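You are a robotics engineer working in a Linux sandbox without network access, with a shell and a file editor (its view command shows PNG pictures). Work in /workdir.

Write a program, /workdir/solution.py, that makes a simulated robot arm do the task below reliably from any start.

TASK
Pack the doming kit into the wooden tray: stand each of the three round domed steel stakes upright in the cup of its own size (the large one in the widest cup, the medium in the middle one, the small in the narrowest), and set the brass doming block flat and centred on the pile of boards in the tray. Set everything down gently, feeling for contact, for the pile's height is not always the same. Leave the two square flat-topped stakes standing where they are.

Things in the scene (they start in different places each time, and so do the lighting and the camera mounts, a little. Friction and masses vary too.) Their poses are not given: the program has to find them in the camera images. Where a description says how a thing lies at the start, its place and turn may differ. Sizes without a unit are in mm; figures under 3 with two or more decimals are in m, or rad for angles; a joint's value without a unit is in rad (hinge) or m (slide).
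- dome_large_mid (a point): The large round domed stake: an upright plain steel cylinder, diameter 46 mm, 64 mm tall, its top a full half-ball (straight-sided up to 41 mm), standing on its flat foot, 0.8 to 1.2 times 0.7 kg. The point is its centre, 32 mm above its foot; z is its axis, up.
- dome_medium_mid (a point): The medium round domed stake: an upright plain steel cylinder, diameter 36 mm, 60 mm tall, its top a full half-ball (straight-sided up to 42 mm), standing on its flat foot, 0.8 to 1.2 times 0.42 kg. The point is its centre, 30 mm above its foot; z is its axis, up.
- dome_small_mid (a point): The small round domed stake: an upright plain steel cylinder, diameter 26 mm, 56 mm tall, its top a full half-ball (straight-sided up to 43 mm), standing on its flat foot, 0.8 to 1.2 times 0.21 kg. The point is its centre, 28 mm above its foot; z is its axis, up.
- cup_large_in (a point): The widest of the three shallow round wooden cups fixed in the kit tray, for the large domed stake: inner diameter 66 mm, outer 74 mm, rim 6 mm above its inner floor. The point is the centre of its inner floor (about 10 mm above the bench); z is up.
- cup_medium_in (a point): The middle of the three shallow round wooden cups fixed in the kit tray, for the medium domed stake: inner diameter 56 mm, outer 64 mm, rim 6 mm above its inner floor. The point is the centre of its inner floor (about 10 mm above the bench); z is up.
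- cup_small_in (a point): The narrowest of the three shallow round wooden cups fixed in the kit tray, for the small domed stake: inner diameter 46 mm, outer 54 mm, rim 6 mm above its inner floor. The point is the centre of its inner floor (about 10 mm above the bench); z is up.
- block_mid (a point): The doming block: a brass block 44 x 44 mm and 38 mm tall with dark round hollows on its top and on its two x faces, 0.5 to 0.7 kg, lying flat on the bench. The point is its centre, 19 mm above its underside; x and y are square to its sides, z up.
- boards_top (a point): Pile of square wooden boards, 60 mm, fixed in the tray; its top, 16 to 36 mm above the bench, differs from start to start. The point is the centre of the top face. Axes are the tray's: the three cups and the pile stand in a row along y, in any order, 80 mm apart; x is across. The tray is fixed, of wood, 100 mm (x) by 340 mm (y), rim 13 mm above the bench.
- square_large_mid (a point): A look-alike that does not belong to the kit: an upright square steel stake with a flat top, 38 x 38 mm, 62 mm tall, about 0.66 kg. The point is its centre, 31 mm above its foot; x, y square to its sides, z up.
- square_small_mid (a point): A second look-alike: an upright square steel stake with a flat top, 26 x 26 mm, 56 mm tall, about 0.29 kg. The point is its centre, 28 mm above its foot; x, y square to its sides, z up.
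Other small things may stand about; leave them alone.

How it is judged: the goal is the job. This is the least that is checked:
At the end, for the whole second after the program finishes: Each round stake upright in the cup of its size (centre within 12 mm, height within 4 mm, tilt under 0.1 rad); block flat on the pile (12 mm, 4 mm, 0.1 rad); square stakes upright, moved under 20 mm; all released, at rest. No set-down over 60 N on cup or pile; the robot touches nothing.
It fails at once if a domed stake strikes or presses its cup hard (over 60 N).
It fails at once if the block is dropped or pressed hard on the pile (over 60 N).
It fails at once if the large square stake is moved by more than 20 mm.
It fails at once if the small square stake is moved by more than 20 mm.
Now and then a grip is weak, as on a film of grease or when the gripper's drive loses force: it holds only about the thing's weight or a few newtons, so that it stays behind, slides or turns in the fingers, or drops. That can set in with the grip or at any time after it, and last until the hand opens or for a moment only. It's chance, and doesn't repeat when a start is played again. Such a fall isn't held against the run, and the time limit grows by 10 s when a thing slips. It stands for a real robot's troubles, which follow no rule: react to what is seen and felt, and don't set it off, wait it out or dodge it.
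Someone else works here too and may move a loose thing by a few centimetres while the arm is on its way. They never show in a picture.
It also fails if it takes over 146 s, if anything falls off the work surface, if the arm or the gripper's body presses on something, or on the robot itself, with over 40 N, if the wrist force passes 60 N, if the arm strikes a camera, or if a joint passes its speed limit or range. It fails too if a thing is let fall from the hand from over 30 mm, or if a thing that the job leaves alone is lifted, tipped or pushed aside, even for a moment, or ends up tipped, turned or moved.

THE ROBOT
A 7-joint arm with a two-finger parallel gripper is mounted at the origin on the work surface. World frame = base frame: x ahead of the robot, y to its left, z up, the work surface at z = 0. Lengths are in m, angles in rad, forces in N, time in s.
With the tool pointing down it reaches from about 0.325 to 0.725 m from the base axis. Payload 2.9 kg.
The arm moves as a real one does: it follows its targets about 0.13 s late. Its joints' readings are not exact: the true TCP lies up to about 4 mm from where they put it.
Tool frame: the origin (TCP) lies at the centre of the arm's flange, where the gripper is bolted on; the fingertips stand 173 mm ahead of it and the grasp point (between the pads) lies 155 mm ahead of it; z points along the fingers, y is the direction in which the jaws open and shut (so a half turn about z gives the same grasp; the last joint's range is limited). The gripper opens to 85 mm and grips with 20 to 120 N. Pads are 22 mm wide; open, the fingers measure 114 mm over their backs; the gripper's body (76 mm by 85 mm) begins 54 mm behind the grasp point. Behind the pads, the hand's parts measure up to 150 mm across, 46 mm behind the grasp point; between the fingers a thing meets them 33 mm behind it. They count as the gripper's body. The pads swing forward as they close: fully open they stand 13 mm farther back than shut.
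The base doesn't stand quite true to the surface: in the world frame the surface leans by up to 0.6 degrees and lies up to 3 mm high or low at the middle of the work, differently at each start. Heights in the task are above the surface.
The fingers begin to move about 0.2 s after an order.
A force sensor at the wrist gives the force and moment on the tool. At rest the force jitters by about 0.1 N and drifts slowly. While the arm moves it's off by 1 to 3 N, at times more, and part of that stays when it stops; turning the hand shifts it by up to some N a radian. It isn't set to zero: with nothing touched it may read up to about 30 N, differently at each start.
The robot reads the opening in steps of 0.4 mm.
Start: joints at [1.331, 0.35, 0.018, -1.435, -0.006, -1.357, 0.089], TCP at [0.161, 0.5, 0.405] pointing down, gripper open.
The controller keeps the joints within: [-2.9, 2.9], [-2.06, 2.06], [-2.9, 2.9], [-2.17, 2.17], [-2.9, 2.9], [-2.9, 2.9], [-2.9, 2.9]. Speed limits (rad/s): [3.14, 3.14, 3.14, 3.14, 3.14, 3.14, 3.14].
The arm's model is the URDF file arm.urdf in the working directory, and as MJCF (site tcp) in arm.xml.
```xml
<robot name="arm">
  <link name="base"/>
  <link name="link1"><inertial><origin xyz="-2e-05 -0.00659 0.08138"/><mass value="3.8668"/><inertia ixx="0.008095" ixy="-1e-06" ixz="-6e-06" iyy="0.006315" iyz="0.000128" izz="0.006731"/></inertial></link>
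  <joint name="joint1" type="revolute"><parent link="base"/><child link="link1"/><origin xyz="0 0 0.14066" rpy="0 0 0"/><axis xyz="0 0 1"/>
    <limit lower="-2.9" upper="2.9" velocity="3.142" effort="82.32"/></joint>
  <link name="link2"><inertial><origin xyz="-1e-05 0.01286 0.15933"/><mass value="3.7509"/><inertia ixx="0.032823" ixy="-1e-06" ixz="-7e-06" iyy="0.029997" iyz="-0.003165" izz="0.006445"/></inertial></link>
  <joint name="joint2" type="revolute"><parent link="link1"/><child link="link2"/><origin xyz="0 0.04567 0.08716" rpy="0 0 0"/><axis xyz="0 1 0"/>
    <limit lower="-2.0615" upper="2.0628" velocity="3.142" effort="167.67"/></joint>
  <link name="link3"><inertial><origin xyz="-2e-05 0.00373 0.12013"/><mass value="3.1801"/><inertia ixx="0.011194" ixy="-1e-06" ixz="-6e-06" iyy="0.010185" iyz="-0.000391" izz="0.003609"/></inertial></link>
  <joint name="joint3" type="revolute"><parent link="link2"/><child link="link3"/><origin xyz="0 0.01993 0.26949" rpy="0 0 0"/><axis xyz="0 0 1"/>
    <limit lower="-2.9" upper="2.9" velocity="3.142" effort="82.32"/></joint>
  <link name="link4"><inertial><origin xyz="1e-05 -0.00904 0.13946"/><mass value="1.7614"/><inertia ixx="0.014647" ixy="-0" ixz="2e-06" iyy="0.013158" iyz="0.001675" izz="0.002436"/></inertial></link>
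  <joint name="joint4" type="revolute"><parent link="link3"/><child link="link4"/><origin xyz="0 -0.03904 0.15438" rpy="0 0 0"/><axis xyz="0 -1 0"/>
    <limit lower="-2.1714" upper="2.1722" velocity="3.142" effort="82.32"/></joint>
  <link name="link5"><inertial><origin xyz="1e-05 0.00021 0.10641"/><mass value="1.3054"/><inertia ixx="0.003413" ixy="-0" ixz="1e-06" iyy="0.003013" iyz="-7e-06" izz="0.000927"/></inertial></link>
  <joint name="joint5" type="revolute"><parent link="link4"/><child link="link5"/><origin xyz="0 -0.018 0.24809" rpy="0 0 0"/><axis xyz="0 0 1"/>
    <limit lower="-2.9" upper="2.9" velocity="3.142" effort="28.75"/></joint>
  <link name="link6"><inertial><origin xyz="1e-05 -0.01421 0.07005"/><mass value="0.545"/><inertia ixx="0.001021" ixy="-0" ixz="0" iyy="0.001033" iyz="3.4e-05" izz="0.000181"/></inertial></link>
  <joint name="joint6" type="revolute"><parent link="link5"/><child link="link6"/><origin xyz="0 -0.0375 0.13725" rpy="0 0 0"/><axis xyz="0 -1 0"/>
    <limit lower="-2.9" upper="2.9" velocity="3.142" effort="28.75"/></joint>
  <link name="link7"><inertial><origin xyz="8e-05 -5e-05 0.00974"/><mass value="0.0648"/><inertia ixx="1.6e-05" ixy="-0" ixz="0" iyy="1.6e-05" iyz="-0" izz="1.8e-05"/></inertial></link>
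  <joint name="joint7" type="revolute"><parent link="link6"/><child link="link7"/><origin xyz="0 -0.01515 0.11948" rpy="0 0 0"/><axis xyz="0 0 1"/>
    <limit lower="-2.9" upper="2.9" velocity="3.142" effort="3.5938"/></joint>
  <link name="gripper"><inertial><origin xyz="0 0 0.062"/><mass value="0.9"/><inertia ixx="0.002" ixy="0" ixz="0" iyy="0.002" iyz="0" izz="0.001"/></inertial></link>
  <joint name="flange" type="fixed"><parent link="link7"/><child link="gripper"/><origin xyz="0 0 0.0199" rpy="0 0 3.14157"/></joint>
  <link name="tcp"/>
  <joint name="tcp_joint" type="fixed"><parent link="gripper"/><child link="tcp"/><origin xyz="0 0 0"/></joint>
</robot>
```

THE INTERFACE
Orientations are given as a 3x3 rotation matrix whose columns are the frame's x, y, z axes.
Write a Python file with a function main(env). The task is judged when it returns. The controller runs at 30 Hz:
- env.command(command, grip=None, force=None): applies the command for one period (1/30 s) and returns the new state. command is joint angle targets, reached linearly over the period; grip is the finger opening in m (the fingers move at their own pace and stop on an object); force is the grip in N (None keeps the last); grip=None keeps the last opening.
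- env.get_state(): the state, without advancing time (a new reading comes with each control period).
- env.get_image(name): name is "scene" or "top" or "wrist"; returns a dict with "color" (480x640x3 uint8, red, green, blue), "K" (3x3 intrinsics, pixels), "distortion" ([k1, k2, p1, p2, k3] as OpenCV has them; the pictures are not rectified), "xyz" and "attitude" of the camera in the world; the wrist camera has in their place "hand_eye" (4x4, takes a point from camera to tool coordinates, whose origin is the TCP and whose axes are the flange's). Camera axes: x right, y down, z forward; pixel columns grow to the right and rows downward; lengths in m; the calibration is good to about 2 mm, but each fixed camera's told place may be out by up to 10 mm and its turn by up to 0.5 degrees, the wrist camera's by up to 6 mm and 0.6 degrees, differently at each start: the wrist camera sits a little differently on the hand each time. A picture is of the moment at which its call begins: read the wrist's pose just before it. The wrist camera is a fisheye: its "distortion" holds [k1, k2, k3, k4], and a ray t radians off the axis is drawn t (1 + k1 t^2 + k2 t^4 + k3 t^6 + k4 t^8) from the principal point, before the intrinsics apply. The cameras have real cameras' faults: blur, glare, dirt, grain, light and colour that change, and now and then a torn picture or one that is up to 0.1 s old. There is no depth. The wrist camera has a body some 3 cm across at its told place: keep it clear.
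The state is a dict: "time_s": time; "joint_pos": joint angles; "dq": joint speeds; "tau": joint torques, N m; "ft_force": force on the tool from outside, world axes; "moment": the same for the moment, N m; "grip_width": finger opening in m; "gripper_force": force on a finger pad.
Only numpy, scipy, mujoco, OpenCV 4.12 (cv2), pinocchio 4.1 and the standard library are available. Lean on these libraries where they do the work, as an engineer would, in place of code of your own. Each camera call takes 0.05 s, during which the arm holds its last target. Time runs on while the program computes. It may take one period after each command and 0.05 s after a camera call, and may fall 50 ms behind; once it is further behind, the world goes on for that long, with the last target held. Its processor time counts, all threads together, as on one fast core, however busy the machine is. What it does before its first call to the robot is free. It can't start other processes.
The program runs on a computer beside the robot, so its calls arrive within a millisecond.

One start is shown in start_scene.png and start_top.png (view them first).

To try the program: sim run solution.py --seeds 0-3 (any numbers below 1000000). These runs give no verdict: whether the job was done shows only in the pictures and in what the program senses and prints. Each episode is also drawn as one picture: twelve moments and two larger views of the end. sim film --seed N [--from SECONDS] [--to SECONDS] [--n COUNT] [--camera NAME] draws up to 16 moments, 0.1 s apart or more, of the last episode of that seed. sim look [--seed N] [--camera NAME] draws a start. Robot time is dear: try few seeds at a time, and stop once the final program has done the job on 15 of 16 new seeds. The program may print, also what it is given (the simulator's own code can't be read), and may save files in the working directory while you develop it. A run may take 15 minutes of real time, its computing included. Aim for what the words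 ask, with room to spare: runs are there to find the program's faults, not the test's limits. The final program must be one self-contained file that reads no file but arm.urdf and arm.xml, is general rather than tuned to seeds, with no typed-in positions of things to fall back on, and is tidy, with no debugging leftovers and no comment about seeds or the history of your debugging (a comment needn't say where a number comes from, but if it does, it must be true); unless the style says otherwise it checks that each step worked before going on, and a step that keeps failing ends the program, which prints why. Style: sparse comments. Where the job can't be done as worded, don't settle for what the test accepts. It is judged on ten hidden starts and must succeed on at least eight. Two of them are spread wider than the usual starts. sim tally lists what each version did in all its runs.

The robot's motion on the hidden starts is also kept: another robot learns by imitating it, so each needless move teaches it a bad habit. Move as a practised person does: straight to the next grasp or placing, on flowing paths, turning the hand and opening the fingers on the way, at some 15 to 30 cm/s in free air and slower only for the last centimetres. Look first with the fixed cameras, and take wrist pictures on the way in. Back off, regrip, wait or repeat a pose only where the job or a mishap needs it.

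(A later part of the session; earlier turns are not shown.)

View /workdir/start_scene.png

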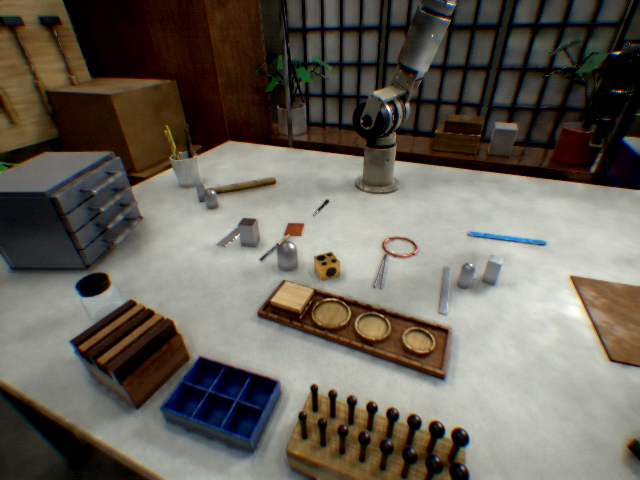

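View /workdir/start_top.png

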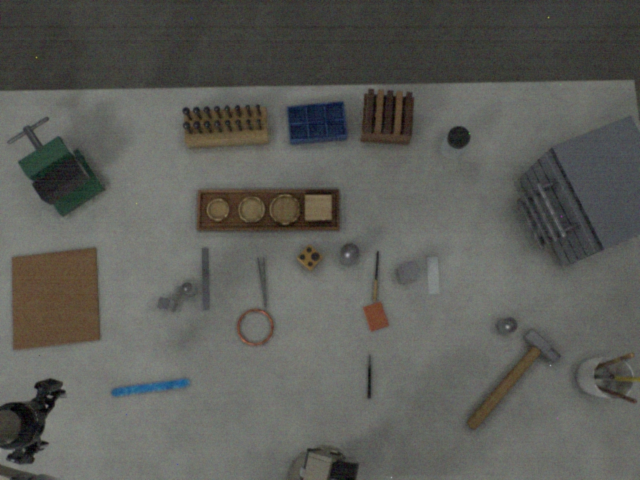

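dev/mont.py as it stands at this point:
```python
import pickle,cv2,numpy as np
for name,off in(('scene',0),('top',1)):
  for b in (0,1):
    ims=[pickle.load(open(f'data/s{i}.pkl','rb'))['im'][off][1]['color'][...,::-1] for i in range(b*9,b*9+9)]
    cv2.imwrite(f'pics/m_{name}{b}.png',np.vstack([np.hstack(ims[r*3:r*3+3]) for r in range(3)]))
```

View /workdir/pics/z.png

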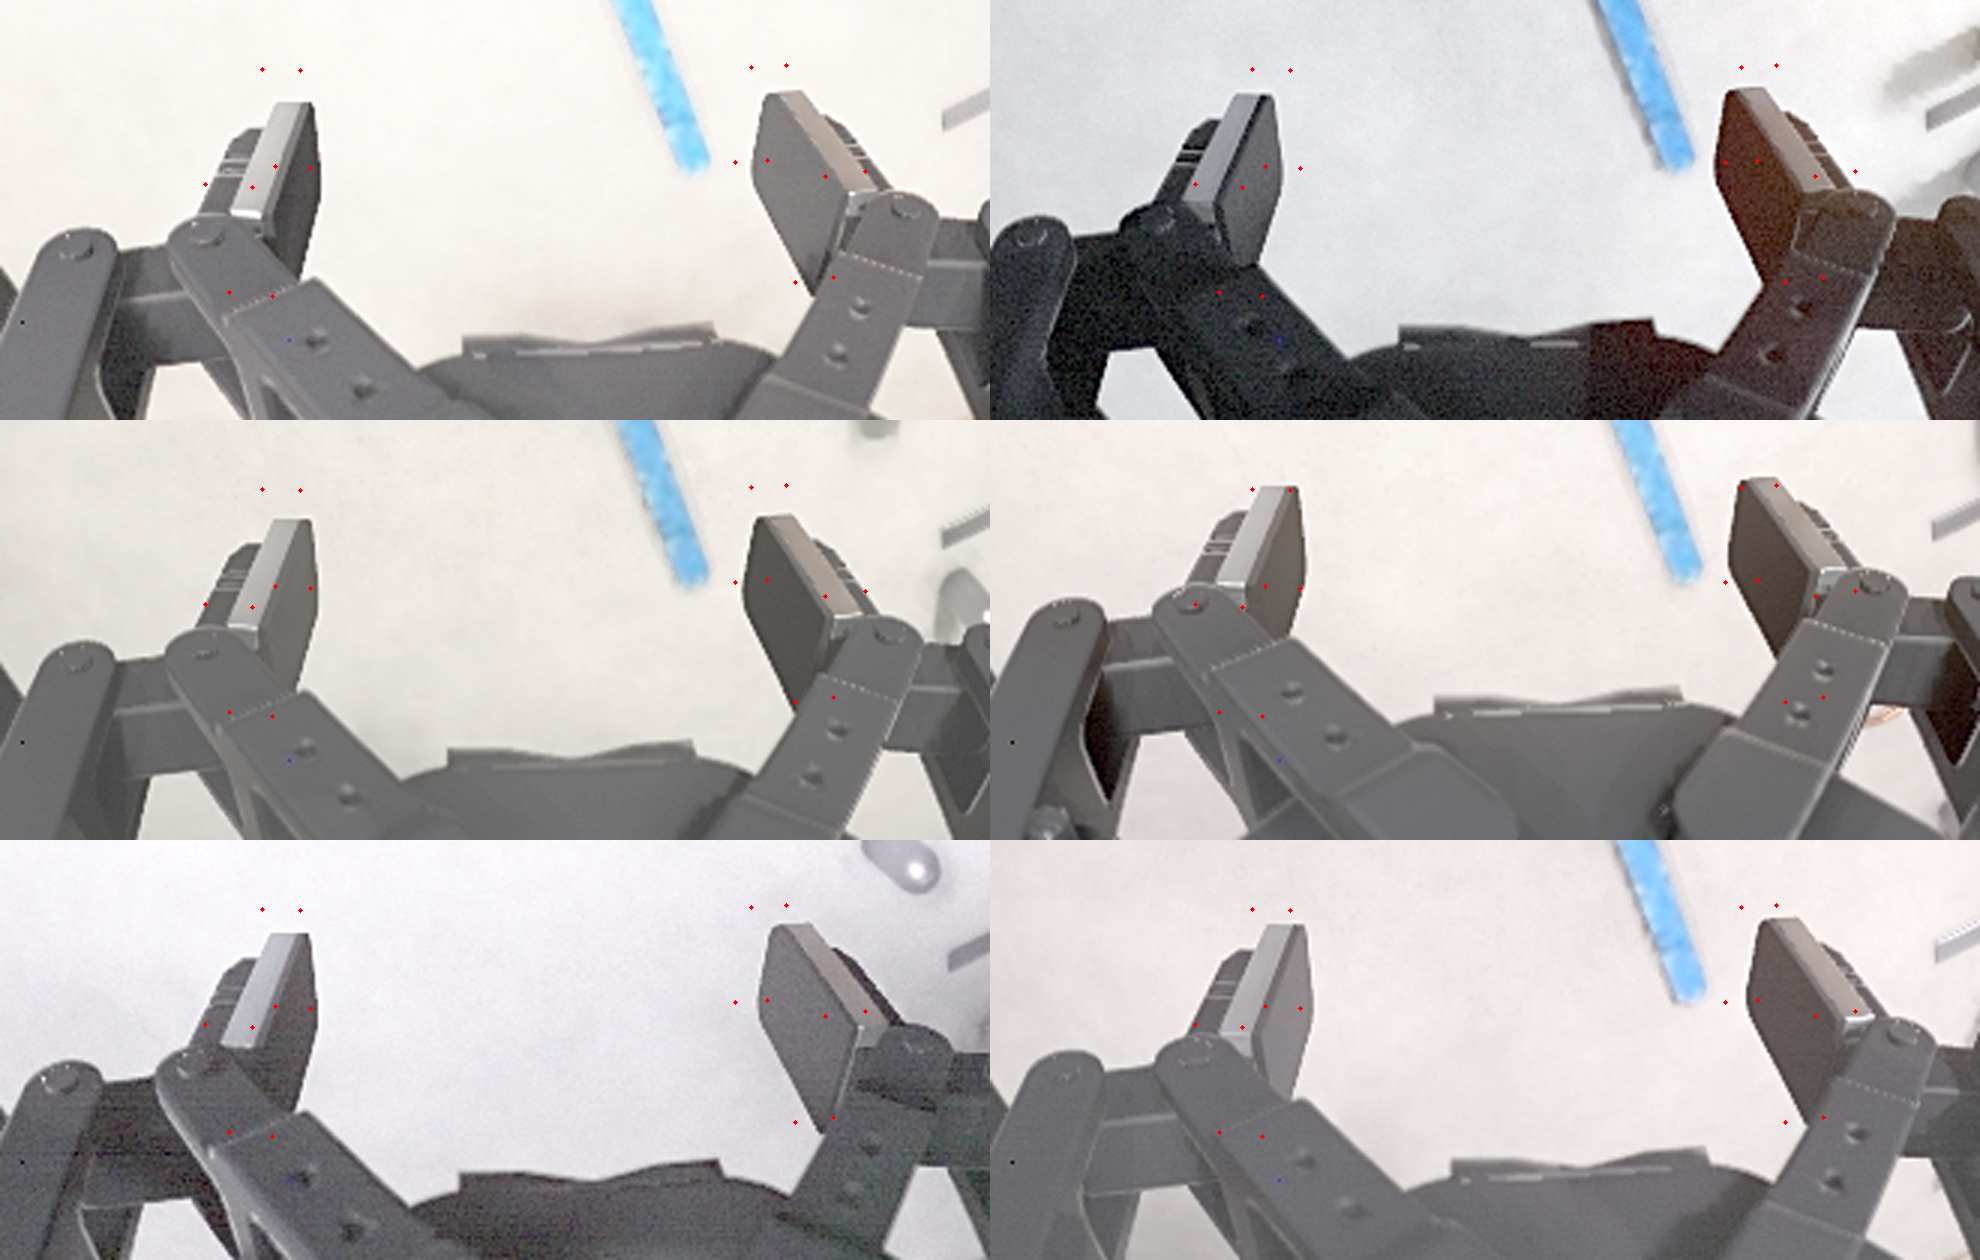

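```bash
cd /workdir; cat > dev/vision.py <<'E'
"""Pack the doming kit: three domed stakes into their cups, the brass block onto the pile."""
import itertools
import os
from dataclasses import dataclass

import cv2
import numpy as np
import pinocchio as pin
from scipy.optimize import linear_sum_assignment

cv2.setNumThreads(1)

UP = np.array([0.0, 0.0, 1.0])
BLUE, GREEN = 2, 1

TRAY_SIZE = (0.100, 0.340, 0.013)
SLOTS = (-0.12, -0.04, 0.04, 0.12)
CUP_FLOOR, CUP_RIM = 0.010, 0.016
PILE_SIDE, PILE_LOW, PILE_HIGH = 0.060, 0.016, 0.036
PAD_WIDTH, PAD_THICKNESS, PAD_LENGTH = 0.022, 0.0075, 0.0375
FULL_OPENING = 0.085
NEAREST, FARTHEST = 0.28, 0.76


def turn(yaw):
    c, s = np.cos(yaw), np.sin(yaw)
    return np.array([[c, -s, 0.0], [s, c, 0.0], [0.0, 0.0, 1.0]])


def wrap(angle, period=2 * np.pi):
    return (angle + period / 2) % period - period / 2


def ring(radius, z, n=36):
    a = np.arange(n) * 2 * np.pi / n
    return np.c_[radius * np.cos(a), radius * np.sin(a), np.full(n, z)]


def box(sx, sy, z0, z1):
    return np.array(list(itertools.product((-sx / 2, sx / 2), (-sy / 2, sy / 2), (z0, z1))))


def grid(xs, ys):
    return np.stack(np.meshgrid(xs, ys, indexing="ij"), -1)


def fingertip(opening):
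    """How far the fingertips stand ahead of the TCP; the pads swing on a link."""
    return 0.1162 + np.sqrt(0.0575 ** 2 - (opening / 2 - 0.0057) ** 2)


@dataclass(eq=False)
class Thing:
    name: str
    width: float
    height: float
    domed: bool = False
    mass: float = 0.0
    cup_radius: float = 0.0
    channel: int = GREEN
    index: int = 0
    lying: bool = False
    packed: bool = False

    def __post_init__(self):
        r = self.width / 2
        if self.domed:
            rise = np.linspace(0, np.pi / 2, 9)
            self.cloud = np.vstack([ring(r, 0)] + [ring(r * np.cos(a), self.height - r + r * np.sin(a)) for a in rise])
        else:
            self.cloud = box(self.width, self.width, 0, self.height)
        self.radius = r if self.domed else r * np.sqrt(2)

    def shape(self, lying):
        """Corner points about the spot on the bench; a lying stake points along x."""
        if not lying:
            return self.cloud
        x, y, z = self.cloud.T
        return np.c_[z - self.height / 2, y, self.width / 2 - x]


def outline(cloud, eye, count):
    """Evenly spaced points on the silhouette of a convex body, and the silhouette's direction there."""
    rays = cloud - eye
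    axis = rays.mean(0)
    axis /= np.linalg.norm(axis)
    side = np.array([axis[2], 0.0, -axis[0]])
    flat = rays @ np.c_[side, pin.skew(axis) @ side] / (rays @ axis)[:, None]
    hull = cv2.convexHull(np.float32(flat * 1000), returnPoints=False).ravel()
    hull = np.r_[hull, hull[0]]
    along = np.r_[0, np.cumsum(np.linalg.norm(np.diff(flat[hull], axis=0), axis=1))]
    at = (np.arange(count) + 0.5) / count * along[-1]
    k = np.searchsorted(along, at) - 1
    edge = cloud[hull[k + 1]] - cloud[hull[k]]
    points = cloud[hull[k]] + edge * ((at - along[k]) / (along[k + 1] - along[k]))[:, None]
    return points, edge / np.linalg.norm(edge, axis=1, keepdims=True)


def sample(image, uv):
    uv = np.asarray(uv, np.float32)
    return cv2.remap(image, uv, None, cv2.INTER_LINEAR)


class View:
    """One picture, its lens and the camera's pose."""

    def __init__(self, name, picture, tool=None, twist=np.zeros(6)):
        self.name, self.tool, self.twist = name, tool, twist
        self.color = picture["color"]
        self.K = np.float32(picture["K"])
        self.lens = np.float32(picture["distortion"])
        if tool is None:
            self.told = pin.SE3(np.array(picture["attitude"]), np.array(picture["xyz"]))
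        else:
            self.told = tool * pin.SE3(np.array(picture["hand_eye"]))
        self.hidden = np.zeros(self.color.shape[:2], np.uint8)
        self.cache = {}
        self.correct(np.zeros(6))

    def correct(self, error):
        pose = self.told * pin.SE3(pin.exp3(error[3:]), error[:3])
        self.R, self.eye = pose.rotation.copy(), pose.translation.copy()

    def project(self, points):
        p = (points - self.eye.astype(points.dtype)).reshape(-1, 3) @ self.R.astype(points.dtype)
        x, y, z = p.T
        k = self.lens
        if self.tool is None:
            z = np.maximum(z, 1e-3)
            r2 = (x * x + y * y) / (z * z)
            scale = (1 + r2 * (k[0] + r2 * (k[1] + r2 * k[4]))) / z
        else:
            r = np.sqrt(x * x + y * y) + 1e-9
            t = np.arctan2(r, z)
            t2 = t * t
            scale = t * (1 + t2 * (k[0] + t2 * (k[1] + t2 * (k[2] + t2 * k[3])))) / r
        uv = np.stack([x * scale * self.K[0, 0] + self.K[0, 2], y * scale * self.K[1, 1] + self.K[1, 2]], -1)
        return uv.reshape(points.shape[:-1] + (2,))

    def trace(self, points, tangents):
        """Pixels of an outline, its outward normals, and pixels moved along them per metre."""
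        probes = self.project(points[:, None] + 1e-4 * np.vstack([np.zeros(3), np.eye(3)]))
        uv = probes[:, 0]
        slope = (probes[:, 1:] - uv[:, None]) / 1e-4
        along = np.einsum("ni,nij->nj", tangents, slope)
        normal = np.c_[along[:, 1], -along[:, 0]] / np.linalg.norm(along, axis=1, keepdims=True)
        return uv, normal, np.einsum("nij,nj->ni", slope, normal)

    def visible(self, uv):
        h, w = self.hidden.shape
        u, v = np.rint(uv[..., 0]).astype(int), np.rint(uv[..., 1]).astype(int)
        inside = (u > 4) & (u < w - 5) & (v > 4) & (v < h - 5)
        return inside & (self.hidden[v.clip(0, h - 1), u.clip(0, w - 1)] == 0)

    def hide(self, cloud, margin=3):
        hull = cv2.convexHull(np.int32(self.project(cloud).clip(-2000, 2000)))
        cv2.fillConvexPoly(self.hidden, hull, 1)
        cv2.polylines(self.hidden, [hull], True, 1, 2 * margin)

    def edges(self, channel, blur=1.0):
        """Brightness gradient, scaled so that the crest of any clear edge is nearly 1."""
        if (channel, blur) not in self.cache:
            mix = [[0.2, 0.6, 0.2]] if channel == GREEN else [[0.0, 0.15, 0.85]]
            grey = cv2.GaussianBlur(cv2.transform(np.float32(self.color), np.float32(mix)), (0, 0), blur)
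            gx, gy = cv2.Sobel(grey, -1, 1, 0, scale=1 / 8), cv2.Sobel(grey, -1, 0, 1, scale=1 / 8)
            size = cv2.magnitude(gx, gy)
            grain = float(np.percentile(size[::7, ::7], 35))
            reach = 2 * int(2 * blur) + 1
            floor = cv2.blur(grey, (9, 9)) * (0.012 / blur) + (2 * grain + 0.05)
            scale = cv2.dilate(size, np.ones((reach, reach), np.uint8)) + floor
            self.cache[channel, blur] = cv2.merge([gx / scale, gy / scale]), cv2.merge([gx, gy])
        return self.cache[channel, blur]

    def match(self, cloud, shifts, channel=GREEN, polarity=1, blur=1.0, count=32):
        """How well the body's silhouette follows the picture's edges, for each shift over the bench."""
        points, tangents = outline(cloud, self.eye, count)
        normal = np.float32(self.trace(points, tangents)[1])
        uv = self.project(np.float32(points) + np.float32(np.c_[shifts, np.zeros(len(shifts))])[:, None])
        g = sample(self.edges(channel, blur)[0], uv)
        across = polarity * (g[..., 0] * normal[:, 0] + g[..., 1] * normal[:, 1])
        along = g[..., 0] * normal[:, 1] - g[..., 1] * normal[:, 0]
        value = np.maximum(across, -0.6 * across) - 0.8 * np.abs(along)
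        seen = self.visible(uv)
        return (value * seen).sum(1) / np.maximum(seen.sum(1), 0.7 * count)

    def find_edges(self, uv, normal, channel, polarity, span):
        """Distance along each normal to the best edge within the span, and trust in it."""
        steps = np.arange(-span - 1, span + 1.01, 0.5)
        probes = uv[:, None] + steps[:, None] * normal[:, None]
        scaled, raw = (sample(field, probes) for field in self.edges(channel))
        slope = np.abs(np.einsum("nsi,ni->ns", raw, normal))
        across = polarity * np.einsum("nsi,ni->ns", scaled, normal)
        along = scaled[..., 0] * normal[:, 1:] - scaled[..., 1] * normal[:, :1]
        value = (np.maximum(across, -0.6 * across) - 0.8 * np.abs(along))[:, 2:-2]
        before, here, after = slope[:, :-4], slope[:, 2:-2], slope[:, 4:]
        value = value * ((here >= slope[:, 1:-3]) & (here >= slope[:, 3:-1]))
        steps = steps[2:-2]
        best = np.arange(len(uv)), np.argmax(value * np.exp(-0.5 * (steps / span) ** 2), 1)
        bend = np.maximum(2 * here[best] - before[best] - after[best], 1e-6)
        offset = steps[best[1]] + np.clip(0.5 * (after[best] - before[best]) / bend, -0.5, 0.5)
        return offset, np.maximum(value[best], 0) * self.visible(uv)

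    def warmth(self):
        """How much redder than the bench each pixel is: high on wood and brass, nil on steel."""
        if "warmth" not in self.cache:
            c = cv2.GaussianBlur(np.float32(self.color), (0, 0), 1.0) + 6
            tint = (c[..., 0] - c[..., 2]) / (c[..., 0] + c[..., 2])
            self.cache["warmth"] = tint - np.median(tint[150:350:5, 150:490:5])
        return self.cache["warmth"]


@dataclass
class Part:
    """A convex body to be fitted to a picture, and the state entries that place it."""
    cloud: np.ndarray
    index: int = None
    channel: int = GREEN
    polarity: int = 1
    count: int = 48
    is_pile: bool = False
    keep: object = None


class World:
    """Kalman filter over the cameras' errors, the bench's lean and the poses of all things."""

    CAMERA = {"top": 0, "scene": 6, "wrist": 12}
    BENCH, PILE, TRAY = 18, 21, 22
    MIDDLE = np.array([0.5, 0.0])

    def __init__(self):
        self.kit = [Thing("large stake", 0.046, 0.064, True, 0.70, 0.037),
                    Thing("medium stake", 0.036, 0.060, True, 0.42, 0.032),
                    Thing("small stake", 0.026, 0.056, True, 0.21, 0.027),
                    Thing("block", 0.044, 0.038, mass=0.60, channel=BLUE)]
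        self.things = self.kit + [Thing("large square stake", 0.038, 0.062), Thing("small square stake", 0.026, 0.056)]
        for n, thing in enumerate(self.things):
            thing.index = self.TRAY + 4 * (n + 1)
        self.slot = {}
        fixed = [0.005] * 3 + [0.0045] * 3
        pose = [0.03, 0.03, 0.001, 0.3]
        sigma = np.array(2 * fixed + [0.0035] * 3 + [0.006] * 3 + [0.0025, 0.006, 0.006, 0.008] + 7 * pose)
        self.x, self.P = np.zeros(len(sigma)), np.diag(sigma ** 2)
        self.x[self.PILE] = (PILE_LOW + PILE_HIGH) / 2

    def bench(self, xy):
        return self.x[self.BENCH] + (xy - self.MIDDLE) @ self.x[self.BENCH + 1:self.BENCH + 3]

    def xy(self, thing):
        return self.x[thing.index:thing.index + 2].copy()

    def yaw(self, thing):
        return self.x[thing.index + 3]

    def place(self, cloud, pose):
        points = cloud @ turn(pose[3]).T + pose[:3]
        points[:, 2] += self.bench(points[:, :2])
        return points

    def body(self, thing):
        return self.place(thing.shape(thing.lying), self.x[thing.index:thing.index + 4])

    def on_tray(self, cloud):
        return self.place(cloud, self.x[self.TRAY:self.TRAY + 4])

    def relocate(self, thing, xy, yaw, z=0.0, sigma=0.01):
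        i = slice(thing.index, thing.index + 4)
        self.x[i] = *xy, z, yaw
        self.P[i, :] = self.P[:, i] = 0
        self.P[i, i] = np.diag([sigma, sigma, 0.001, 0.3]) ** 2

    def aim(self, view):
        i = self.CAMERA[view.name]
        view.correct(self.x[i:i + 6])
        return view

    def slot_part(self, thing, y):
        if thing.domed:
            cloud = ring(thing.cup_radius, CUP_RIM)
        else:
            cloud = box(PILE_SIDE, PILE_SIDE, 0, 0)[::2] + self.x[self.PILE] * UP
        return Part(self.on_tray(cloud + [0, y, 0]), self.TRAY, polarity=-1, count=40, is_pile=not thing.domed)

    def tray_parts(self):
        frame = Part(self.on_tray(box(*TRAY_SIZE[:2], 0, TRAY_SIZE[2])), self.TRAY, BLUE, count=80)
        return [frame] + [self.slot_part(thing, y) for thing, y in self.slot.items() if not thing.packed]

    def part(self, thing):
        return Part(self.body(thing), thing.index, thing.channel)

    def constraints(self, view, part, span, size):
        """Normal equations that pull the part's silhouette onto the picture's edges."""
        points, tangents = outline(part.cloud, view.eye, part.count)
        if part.keep:
            keep = part.keep(points)
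            points, tangents = points[keep], tangents[keep]
        uv, normal, gain = view.trace(points, tangents)
        offset, trust = view.find_edges(uv, normal, part.channel, part.polarity, span)
        weight = trust / (1 + (offset / (0.4 * span)) ** 2) ** 2 / (0.3 * span) ** 2
        J = np.zeros((len(uv), size))
        local = gain @ view.R
        camera = np.c_[-local, np.cross(local, (points - view.eye) @ view.R)]
        i = self.CAMERA[view.name]
        J[:, i:i + 6] = camera
        if part.index is not None:
            i = part.index
            arm = points[:, :2] - self.x[i:i + 2]
            J[:, i:i + 3] = gain
            J[:, i + 3] = gain[:, 1] * arm[:, 0] - gain[:, 0] * arm[:, 1]
            J[:, self.BENCH:self.BENCH + 3] = gain[:, 2:] * np.c_[np.ones(len(uv)), points[:, :2] - self.MIDDLE]
            J[:, self.PILE] = gain[:, 2] * part.is_pile
            J[:, -6:] = camera
        # Blur and shadow swell or shift a whole outline a little.
        bias = np.c_[np.ones(len(uv)), normal]
        wb = bias * weight[:, None]
        W = np.diag(weight) - wb @ np.linalg.solve(bias.T @ wb + np.diag([0.5, 0.3, 0.3]) ** 2 @ np.eye(3) * 0 + np.diag([4.0, 10, 10]), wb.T)
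        quality = np.sum(trust * (np.abs(offset) < 1.5)) / max(view.visible(uv).sum(), 0.5 * len(uv))
        return J.T @ W @ J, J.T @ W @ offset, quality

    def fit(self, view, parts, spans=(4, 3, 2)):
        """Iterated filter update from one picture; parts() gives the bodies at the present estimate."""
        n = len(self.x)
        prior = np.zeros((n + 6, n + 6))
        prior[:n, :n] = self.P
        jitter = [1e-5] * 6 if view.tool is None else [0.0007] * 3 + [0.0015] * 3
        prior[n:, n:] = np.diag(jitter) ** 2 + 0.03 ** 2 * np.outer(view.twist, view.twist)
        information = np.linalg.inv(prior)
        start, step = self.x.copy(), np.zeros(n + 6)
        camera = slice(self.CAMERA[view.name], self.CAMERA[view.name] + 6)
        for span in spans:
            view.correct(self.x[camera] + step[n:])
            H, g, quality = zip(*(self.constraints(view, part, span, n + 6) for part in parts()))
            total = information + sum(H)
            step += np.linalg.solve(total, sum(g) - information @ step)
            self.x = start + step[:n]
        self.P = np.linalg.inv(total)[:n, :n]
        view.correct(self.x[camera] + step[n:])
        return quality

    def find_tray(self, top, scene):
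        cell = 0.005
        cells = grid(np.arange(0.1, 0.95, cell), np.arange(-0.65, 0.65, cell))
        uv = top.project(np.dstack([cells, np.full(cells.shape[:2], 0.01)]))
        wood = np.clip(sample(top.warmth(), uv) / 0.12, 0, 1)
        window = grid(*[np.arange(-40, 41) * cell] * 2)
        best = []
        for yaw in np.arange(-np.pi / 2, np.pi / 2, 0.04):
            beyond = (np.abs(window @ turn(yaw)[:2, :2]) - np.array(TRAY_SIZE[:2]) / 2).max(-1)
            inside, around = beyond < 0, (beyond > 0) & (beyond < 0.02)
            score = cv2.matchTemplate(wood, np.float32(inside / inside.sum() - around / around.sum()), cv2.TM_CCORR)
            i, j = np.unravel_index(score.argmax(), score.shape)
            best.append((score[i, j], *cells[i + 40, j + 40], 0.0, yaw))
        if max(best)[0] < 0.45:
            return False
        self.x[self.TRAY:self.TRAY + 4] = max(best)[1:]
        self.fit(top, self.tray_parts)
        shifts = grid(*[np.arange(-0.036, 0.037, 0.002)] * 2).reshape(-1, 2)
        score = self.aim(scene).match(self.tray_parts()[0].cloud, shifts, BLUE, count=80)
        i = self.CAMERA["scene"]
        self.shift_camera(scene, np.r_[shifts[score.argmax()], 0])
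        near = grid(*[np.arange(-0.004, 0.0041, 0.002)] * 2).reshape(-1, 2)
        fits = np.array([[sum(view.match(self.slot_part(thing, y).cloud, near, polarity=-1).max() for view in (top, scene))
                          for y in SLOTS] for thing in self.kit])
        self.slot = {self.kit[a]: SLOTS[b] for a, b in zip(*linear_sum_assignment(-fits))}
        self.dbg = fits, max(best)[0]
        return min(min(self.fit(view, self.tray_parts)) for view in (top, scene)) > 0.2

    def shift_camera(self, view, shift):
        """Lay the disagreement over the tray's place on the state entries that best explain it."""
        centre = self.on_tray(np.zeros((1, 3)))[0]
        ray = centre - view.eye
        gain = np.linalg.svd(ray[None])[2][1:]
        local = gain @ view.R
        J = np.zeros((2, len(self.x)))
        i = self.CAMERA[view.name]
        J[:, i:i + 6] = np.c_[-local, np.cross(local, ray @ view.R)]
        J[:, self.TRAY:self.TRAY + 3] = gain
        J[:, self.BENCH] = gain[:, 2]
        K = self.P @ J.T @ np.linalg.inv(J @ self.P @ J.T + 0.003 ** 2 * np.eye(2))
        self.x += K @ gain @ shift
        self.P -= K @ J @ self.P
        self.aim(view)

    def score_map(self, views, thing, cells, wanted, lying=False):
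        """Joint score of the views for the thing at each wanted cell, and its best yaw there."""
        yaws = np.arange(16) * np.pi / 8 if lying else [0.0] if thing.domed else np.arange(5) * np.pi / 10
        tiles = (cells // 0.16 @ [1, 100])[wanted]
        spots = cells[wanted]
        total = np.zeros((len(yaws),) + wanted.shape, np.float32)
        for view in views:
            scores = np.zeros((len(yaws), len(spots)))
            for tile in np.unique(tiles):
                here = tiles == tile
                middle = spots[here].mean(0)
                for k, yaw in enumerate(yaws):
                    cloud = self.place(thing.shape(lying), np.r_[middle, 0, yaw])
                    scores[k, here] = view.match(cloud, spots[here] - middle, thing.channel, count=24)
            layers = np.zeros_like(total)
            layers[:, wanted] = scores
            total += [0.5 * (layer + cv2.dilate(layer, np.ones((3, 3)))) / len(views) for layer in layers]
        return total.max(0), np.array(yaws)[total.argmax(0)]

    def find_things(self, views):
        cells = grid(np.arange(0.15, FARTHEST, 0.003), np.arange(-0.62, 0.62, 0.003))
        reach = np.linalg.norm(cells, axis=-1)
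        local = (cells - self.x[self.TRAY:self.TRAY + 2]) @ turn(self.x[self.TRAY + 3])[:2, :2]
        wanted = (reach > NEAREST) & (reach < FARTHEST) & (np.abs(local) > np.array(TRAY_SIZE[:2]) / 2).any(-1)
        middles = np.dstack([cells, self.bench(cells) + 0.03])
        warmth = []
        for view in views:
            uv = self.aim(view).project(middles)
            edge = np.linalg.norm(view.edges(GREEN)[0], axis=-1)
            wanted &= sample(cv2.blur(edge, (25, 25)), uv) > 0.1
            warmth.append(sample(cv2.blur(view.warmth(), (7, 7)), uv))
        warmth = np.min(warmth, 0)
        self.dbg2 = wanted.mean()
        maps = []
        for thing in self.things:
            brass = thing.channel == BLUE
            maps.append(self.score_map(views, thing, cells, wanted & ((warmth > 0.06) if brass else (warmth < 0.12))))
        anything = np.max([score for score, _ in maps], 0)
        spots = []
        for _ in range(12):
            near = np.linalg.norm(cells - cells.reshape(-1, 2)[anything.argmax()], axis=-1)
            spots.append([np.argmax(np.where(near < 0.015, score, -1)) for score, _ in maps])
            anything[near < 0.04] = -1
        fits = np.array([[score.flat[k] for k, (score, _) in zip(spot, maps)] for spot in spots]).T
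        self.dbg3 = fits
        for a, b in zip(*linear_sum_assignment(-fits)):
            self.relocate(self.things[a], cells.reshape(-1, 2)[spots[b][a]], maps[a][1].flat[spots[b][a]])
        return [self.fit(view, lambda: [self.part(thing) for thing in self.things], (3, 2, 2)) for view in views]
E
cat > dev/t1.py <<'E'
import sys,pickle,time; sys.path.insert(0,'dev')
from vision import *
np.set_printoptions(precision=2,suppress=True,linewidth=200)
def draw(v,parts,Z=2.4,crop=None):
    a=np.clip(v.color[...,::-1]/np.percentile(v.color,97)*235,0,255).astype('u1')
    a=cv2.resize(a,None,fx=Z,fy=Z,interpolation=cv2.INTER_CUBIC)
    cols=[(0,0,255),(0,200,0),(255,0,0),(255,0,255),(0,255,255),(255,255,0)]
    for k,p in enumerate(parts):
        for u in v.project(outline(p.cloud,v.eye,p.count//2)[0]): cv2.circle(a,tuple(np.int32((u+.5)*Z)),1,cols[k%6],-1)
    return a if crop is None else a[int(crop[0]*Z):int(crop[1]*Z),int(crop[2]*Z):int(crop[3]*Z)]
if __name__=='__main__':
  rows=[]
  for i in map(int,sys.argv[1:]):
    d=pickle.load(open(f'data/s{i}.pkl','rb'))
    t=time.process_time()
    scene,top=[View(d['im'][o][0],dict(d['im'][o][1],color=np.mean([d['im'][o+2*k][1]['color'] for k in range(2)],0))) for o in (0,1)]
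    w=World(); ok=w.find_tray(top,scene); t1=time.process_time()-t
    q=w.find_things([top,scene])
    print(i,ok,round(t1,2),round(time.process_time()-t,2),round(w.dbg[1],2),round(w.dbg2,2),'pile',round(w.x[21],4),'tray',w.x[22:26])
    f=w.dbg3; a,b=linear_sum_assignment(-f); tot=f[a,b].sum(); mg=[]
    for k in range(6):
        g=f.copy(); g[k,b[k]]=-9; aa,bb=linear_sum_assignment(-g); mg.append(tot-g[aa,bb].sum())
    print('  fit',f[a,b],'margin',np.array(mg),'q',np.array(q).mean(0))
    P=[w.part(t) for t in w.things]+w.tray_parts()
    rows.append(np.hstack([draw(scene,P,2,(150,370,130,570)),draw(top,P,2,(130,350,100,540))]))
  for k in range(0,len(rows),4): cv2.imwrite(f'pics/z{k//4}.png',np.vstack(rows[k:k+4]))
E
OMP_NUM_THREADS=1 python dev/t1.py $(seq 0 19)
```

```text
0 True 0.28 3.81 0.83 0.62 pile 0.0213 tray [ 0.67 -0.14 -0.   -0.15]
  fit [0.56 0.6  0.43 0.47 0.47 0.47] margin [0.28 0.16 0.16 0.09 0.15 0.16] q [0.59 0.66 0.52 0.56 0.49 0.48]
1 True 0.26 4.51 0.83 0.74 pile 0.0238 tray [ 0.67  0.02 -0.    0.13]
  fit [0.57 0.55 0.59 0.57 0.54 0.54] margin [0.27 0.21 0.18 0.2  0.18 0.21] q [0.59 0.61 0.64 0.63 0.56 0.54]
2 True 0.21 3.93 0.82 0.66 pile 0.0236 tray [ 0.62  0.02  0.   -0.12]
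  fit [0.67 0.53 0.51 0.62 0.47 0.39] margin [0.35 0.1  0.23 0.28 0.1  0.1 ] q [0.7  0.58 0.55 0.67 0.52 0.44]
3 True 0.23 3.63 0.88 0.6 pile 0.0296 tray [ 0.67 -0.09  0.    0.03]
  fit [0.5  0.48 0.44 0.49 0.36 0.44] margin [0.25 0.09 0.2  0.27 0.1  0.09] q [0.57 0.54 0.52 0.58 0.41 0.48]
4 True 0.26 4.4 0.87 0.73 pile 0.0199 tray [ 0.68  0.02 -0.   -0.13]
  fit [0.51 0.43 0.49 0.6  0.45 0.47] margin [0.26 0.11 0.21 0.28 0.14 0.11] q [0.57 0.51 0.55 0.67 0.49 0.57]
5 True 0.24 4.52 0.88 0.73 pile 0.0268 tray [ 0.64  0.06 -0.   -0.07]
  fit [0.55 0.61 0.49 0.58 0.46 0.49] margin [0.27 0.26 0.13 0.19 0.08 0.18] q [0.59 0.62 0.56 0.66 0.5  0.51]
6 True 0.25 3.33 0.82 0.54 pile 0.0327 tray [ 0.63 -0.11  0.   -0.03]
  fit [0.62 0.39 0.47 0.53 0.37 0.5 ] margin [0.32 0.1  0.2  0.18 0.04 0.18] q [0.66 0.44 0.53 0.55 0.4  0.53]
7 True 0.22 4.03 0.86 0.72 pile 0.0278 tray [ 0.68 -0.01  0.   -0.08]
  fit [0.63 0.48 0.64 0.57 0.56 0.46] margin [0.33 0.12 0.25 0.24 0.22 0.12] q [0.65 0.55 0.68 0.67 0.61 0.6 ]
8 True 0.21 2.26 0.85 0.41 pile 0.0283 tray [0.62 0.14 0.   0.08]
  fit [0.49 0.42 0.42 0.58 0.49 0.36] margin [0.25 0.17 0.11 0.3  0.16 0.12] q [0.53 0.44 0.49 0.67 0.59 0.41]
9 True 0.26 4.32 0.85 0.71 pile 0.0218 tray [ 0.68  0.02 -0.    0.08]
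  fit [0.6  0.58 0.4  0.61 0.36 0.49] margin [0.3  0.15 0.04 0.32 0.05 0.15] q [0.65 0.6  0.45 0.64 0.39 0.52]
10 True 0.25 4.59 0.84 0.73 pile 0.0192 tray [ 0.65  0.02 -0.   -0.11]
  fit [0.54 0.58 0.5  0.62 0.55 0.47] margin [0.27 0.27 0.18 0.24 0.19 0.23] q [0.58 0.61 0.54 0.66 0.57 0.57]
11 True 0.27 4.03 0.88 0.71 pile 0.0315 tray [ 0.61 -0.09  0.   -0.14]
  fit [0.61 0.54 0.51 0.55 0.43 0.52] margin [0.32 0.12 0.25 0.21 0.1  0.12] q [0.62 0.57 0.54 0.68 0.52 0.55]
12 True 0.22 4.37 0.78 0.71 pile 0.0212 tray [ 0.7 -0.   0.  -0.1]
  fit [0.46 0.49 0.44 0.6  0.49 0.33] margin [0.22 0.12 0.17 0.31 0.17 0.08] q [0.53 0.51 0.48 0.62 0.52 0.38]
13 True 0.26 4.19 0.85 0.64 pile 0.0301 tray [ 0.68 -0.03  0.   -0.08]
  fit [0.56 0.52 0.46 0.59 0.36 0.41] margin [0.31 0.19 0.12 0.31 0.06 0.17] q [0.61 0.52 0.51 0.64 0.44 0.46]
14 True 0.22 4.34 0.86 0.7 pile 0.0342 tray [ 0.66 -0.03  0.    0.11]
  fit [0.67 0.59 0.57 0.51 0.52 0.34] margin [0.4  0.2  0.28 0.23 0.15 0.1 ] q [0.71 0.63 0.6  0.55 0.53 0.42]
15 True 0.24 4.06 0.85 0.74 pile 0.0258 tray [ 0.67  0.03 -0.   -0.14]
  fit [0.57 0.61 0.56 0.52 0.36 0.3 ] margin [0.33 0.16 0.23 0.38 0.09 0.04] q [0.62 0.67 0.62 0.58 0.42 0.32]
16 True 0.25 4.64 0.8 0.73 pile 0.0247 tray [ 0.67 -0.   -0.   -0.04]
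  fit [0.64 0.57 0.48 0.32 0.37 0.45] margin [0.35 0.17 0.15 0.07 0.11 0.17] q [0.67 0.59 0.51 0.36 0.4  0.52]
17 True 0.26 4.07 0.87 0.6 pile 0.0167 tray [ 0.65 -0.02  0.   -0.04]
  fit [0.66 0.57 0.59 0.53 0.42 0.58] margin [0.33 0.22 0.28 0.18 0.05 0.22] q [0.68 0.62 0.64 0.67 0.51 0.61]
18 True 0.25 4.47 0.86 0.73 pile 0.0284 tray [ 0.68  0.05  0.   -0.13]
  fit [0.61 0.52 0.5  0.48 0.52 0.51] margin [0.35 0.09 0.22 0.18 0.16 0.09] q [0.63 0.58 0.54 0.6  0.55 0.58]
19 True 0.2 3.84 0.85 0.61 pile 0.0281 tray [ 0.67  0.03  0.   -0.13]
  fit [0.53 0.59 0.6  0.49 0.44 0.46] margin [0.22 0.19 0.36 0.18 0.08 0.19] q [0.58 0.6  0.65 0.56 0.47 0.51]
```

View /workdir/pics/z2.png

View /workdir/pics/z3.png

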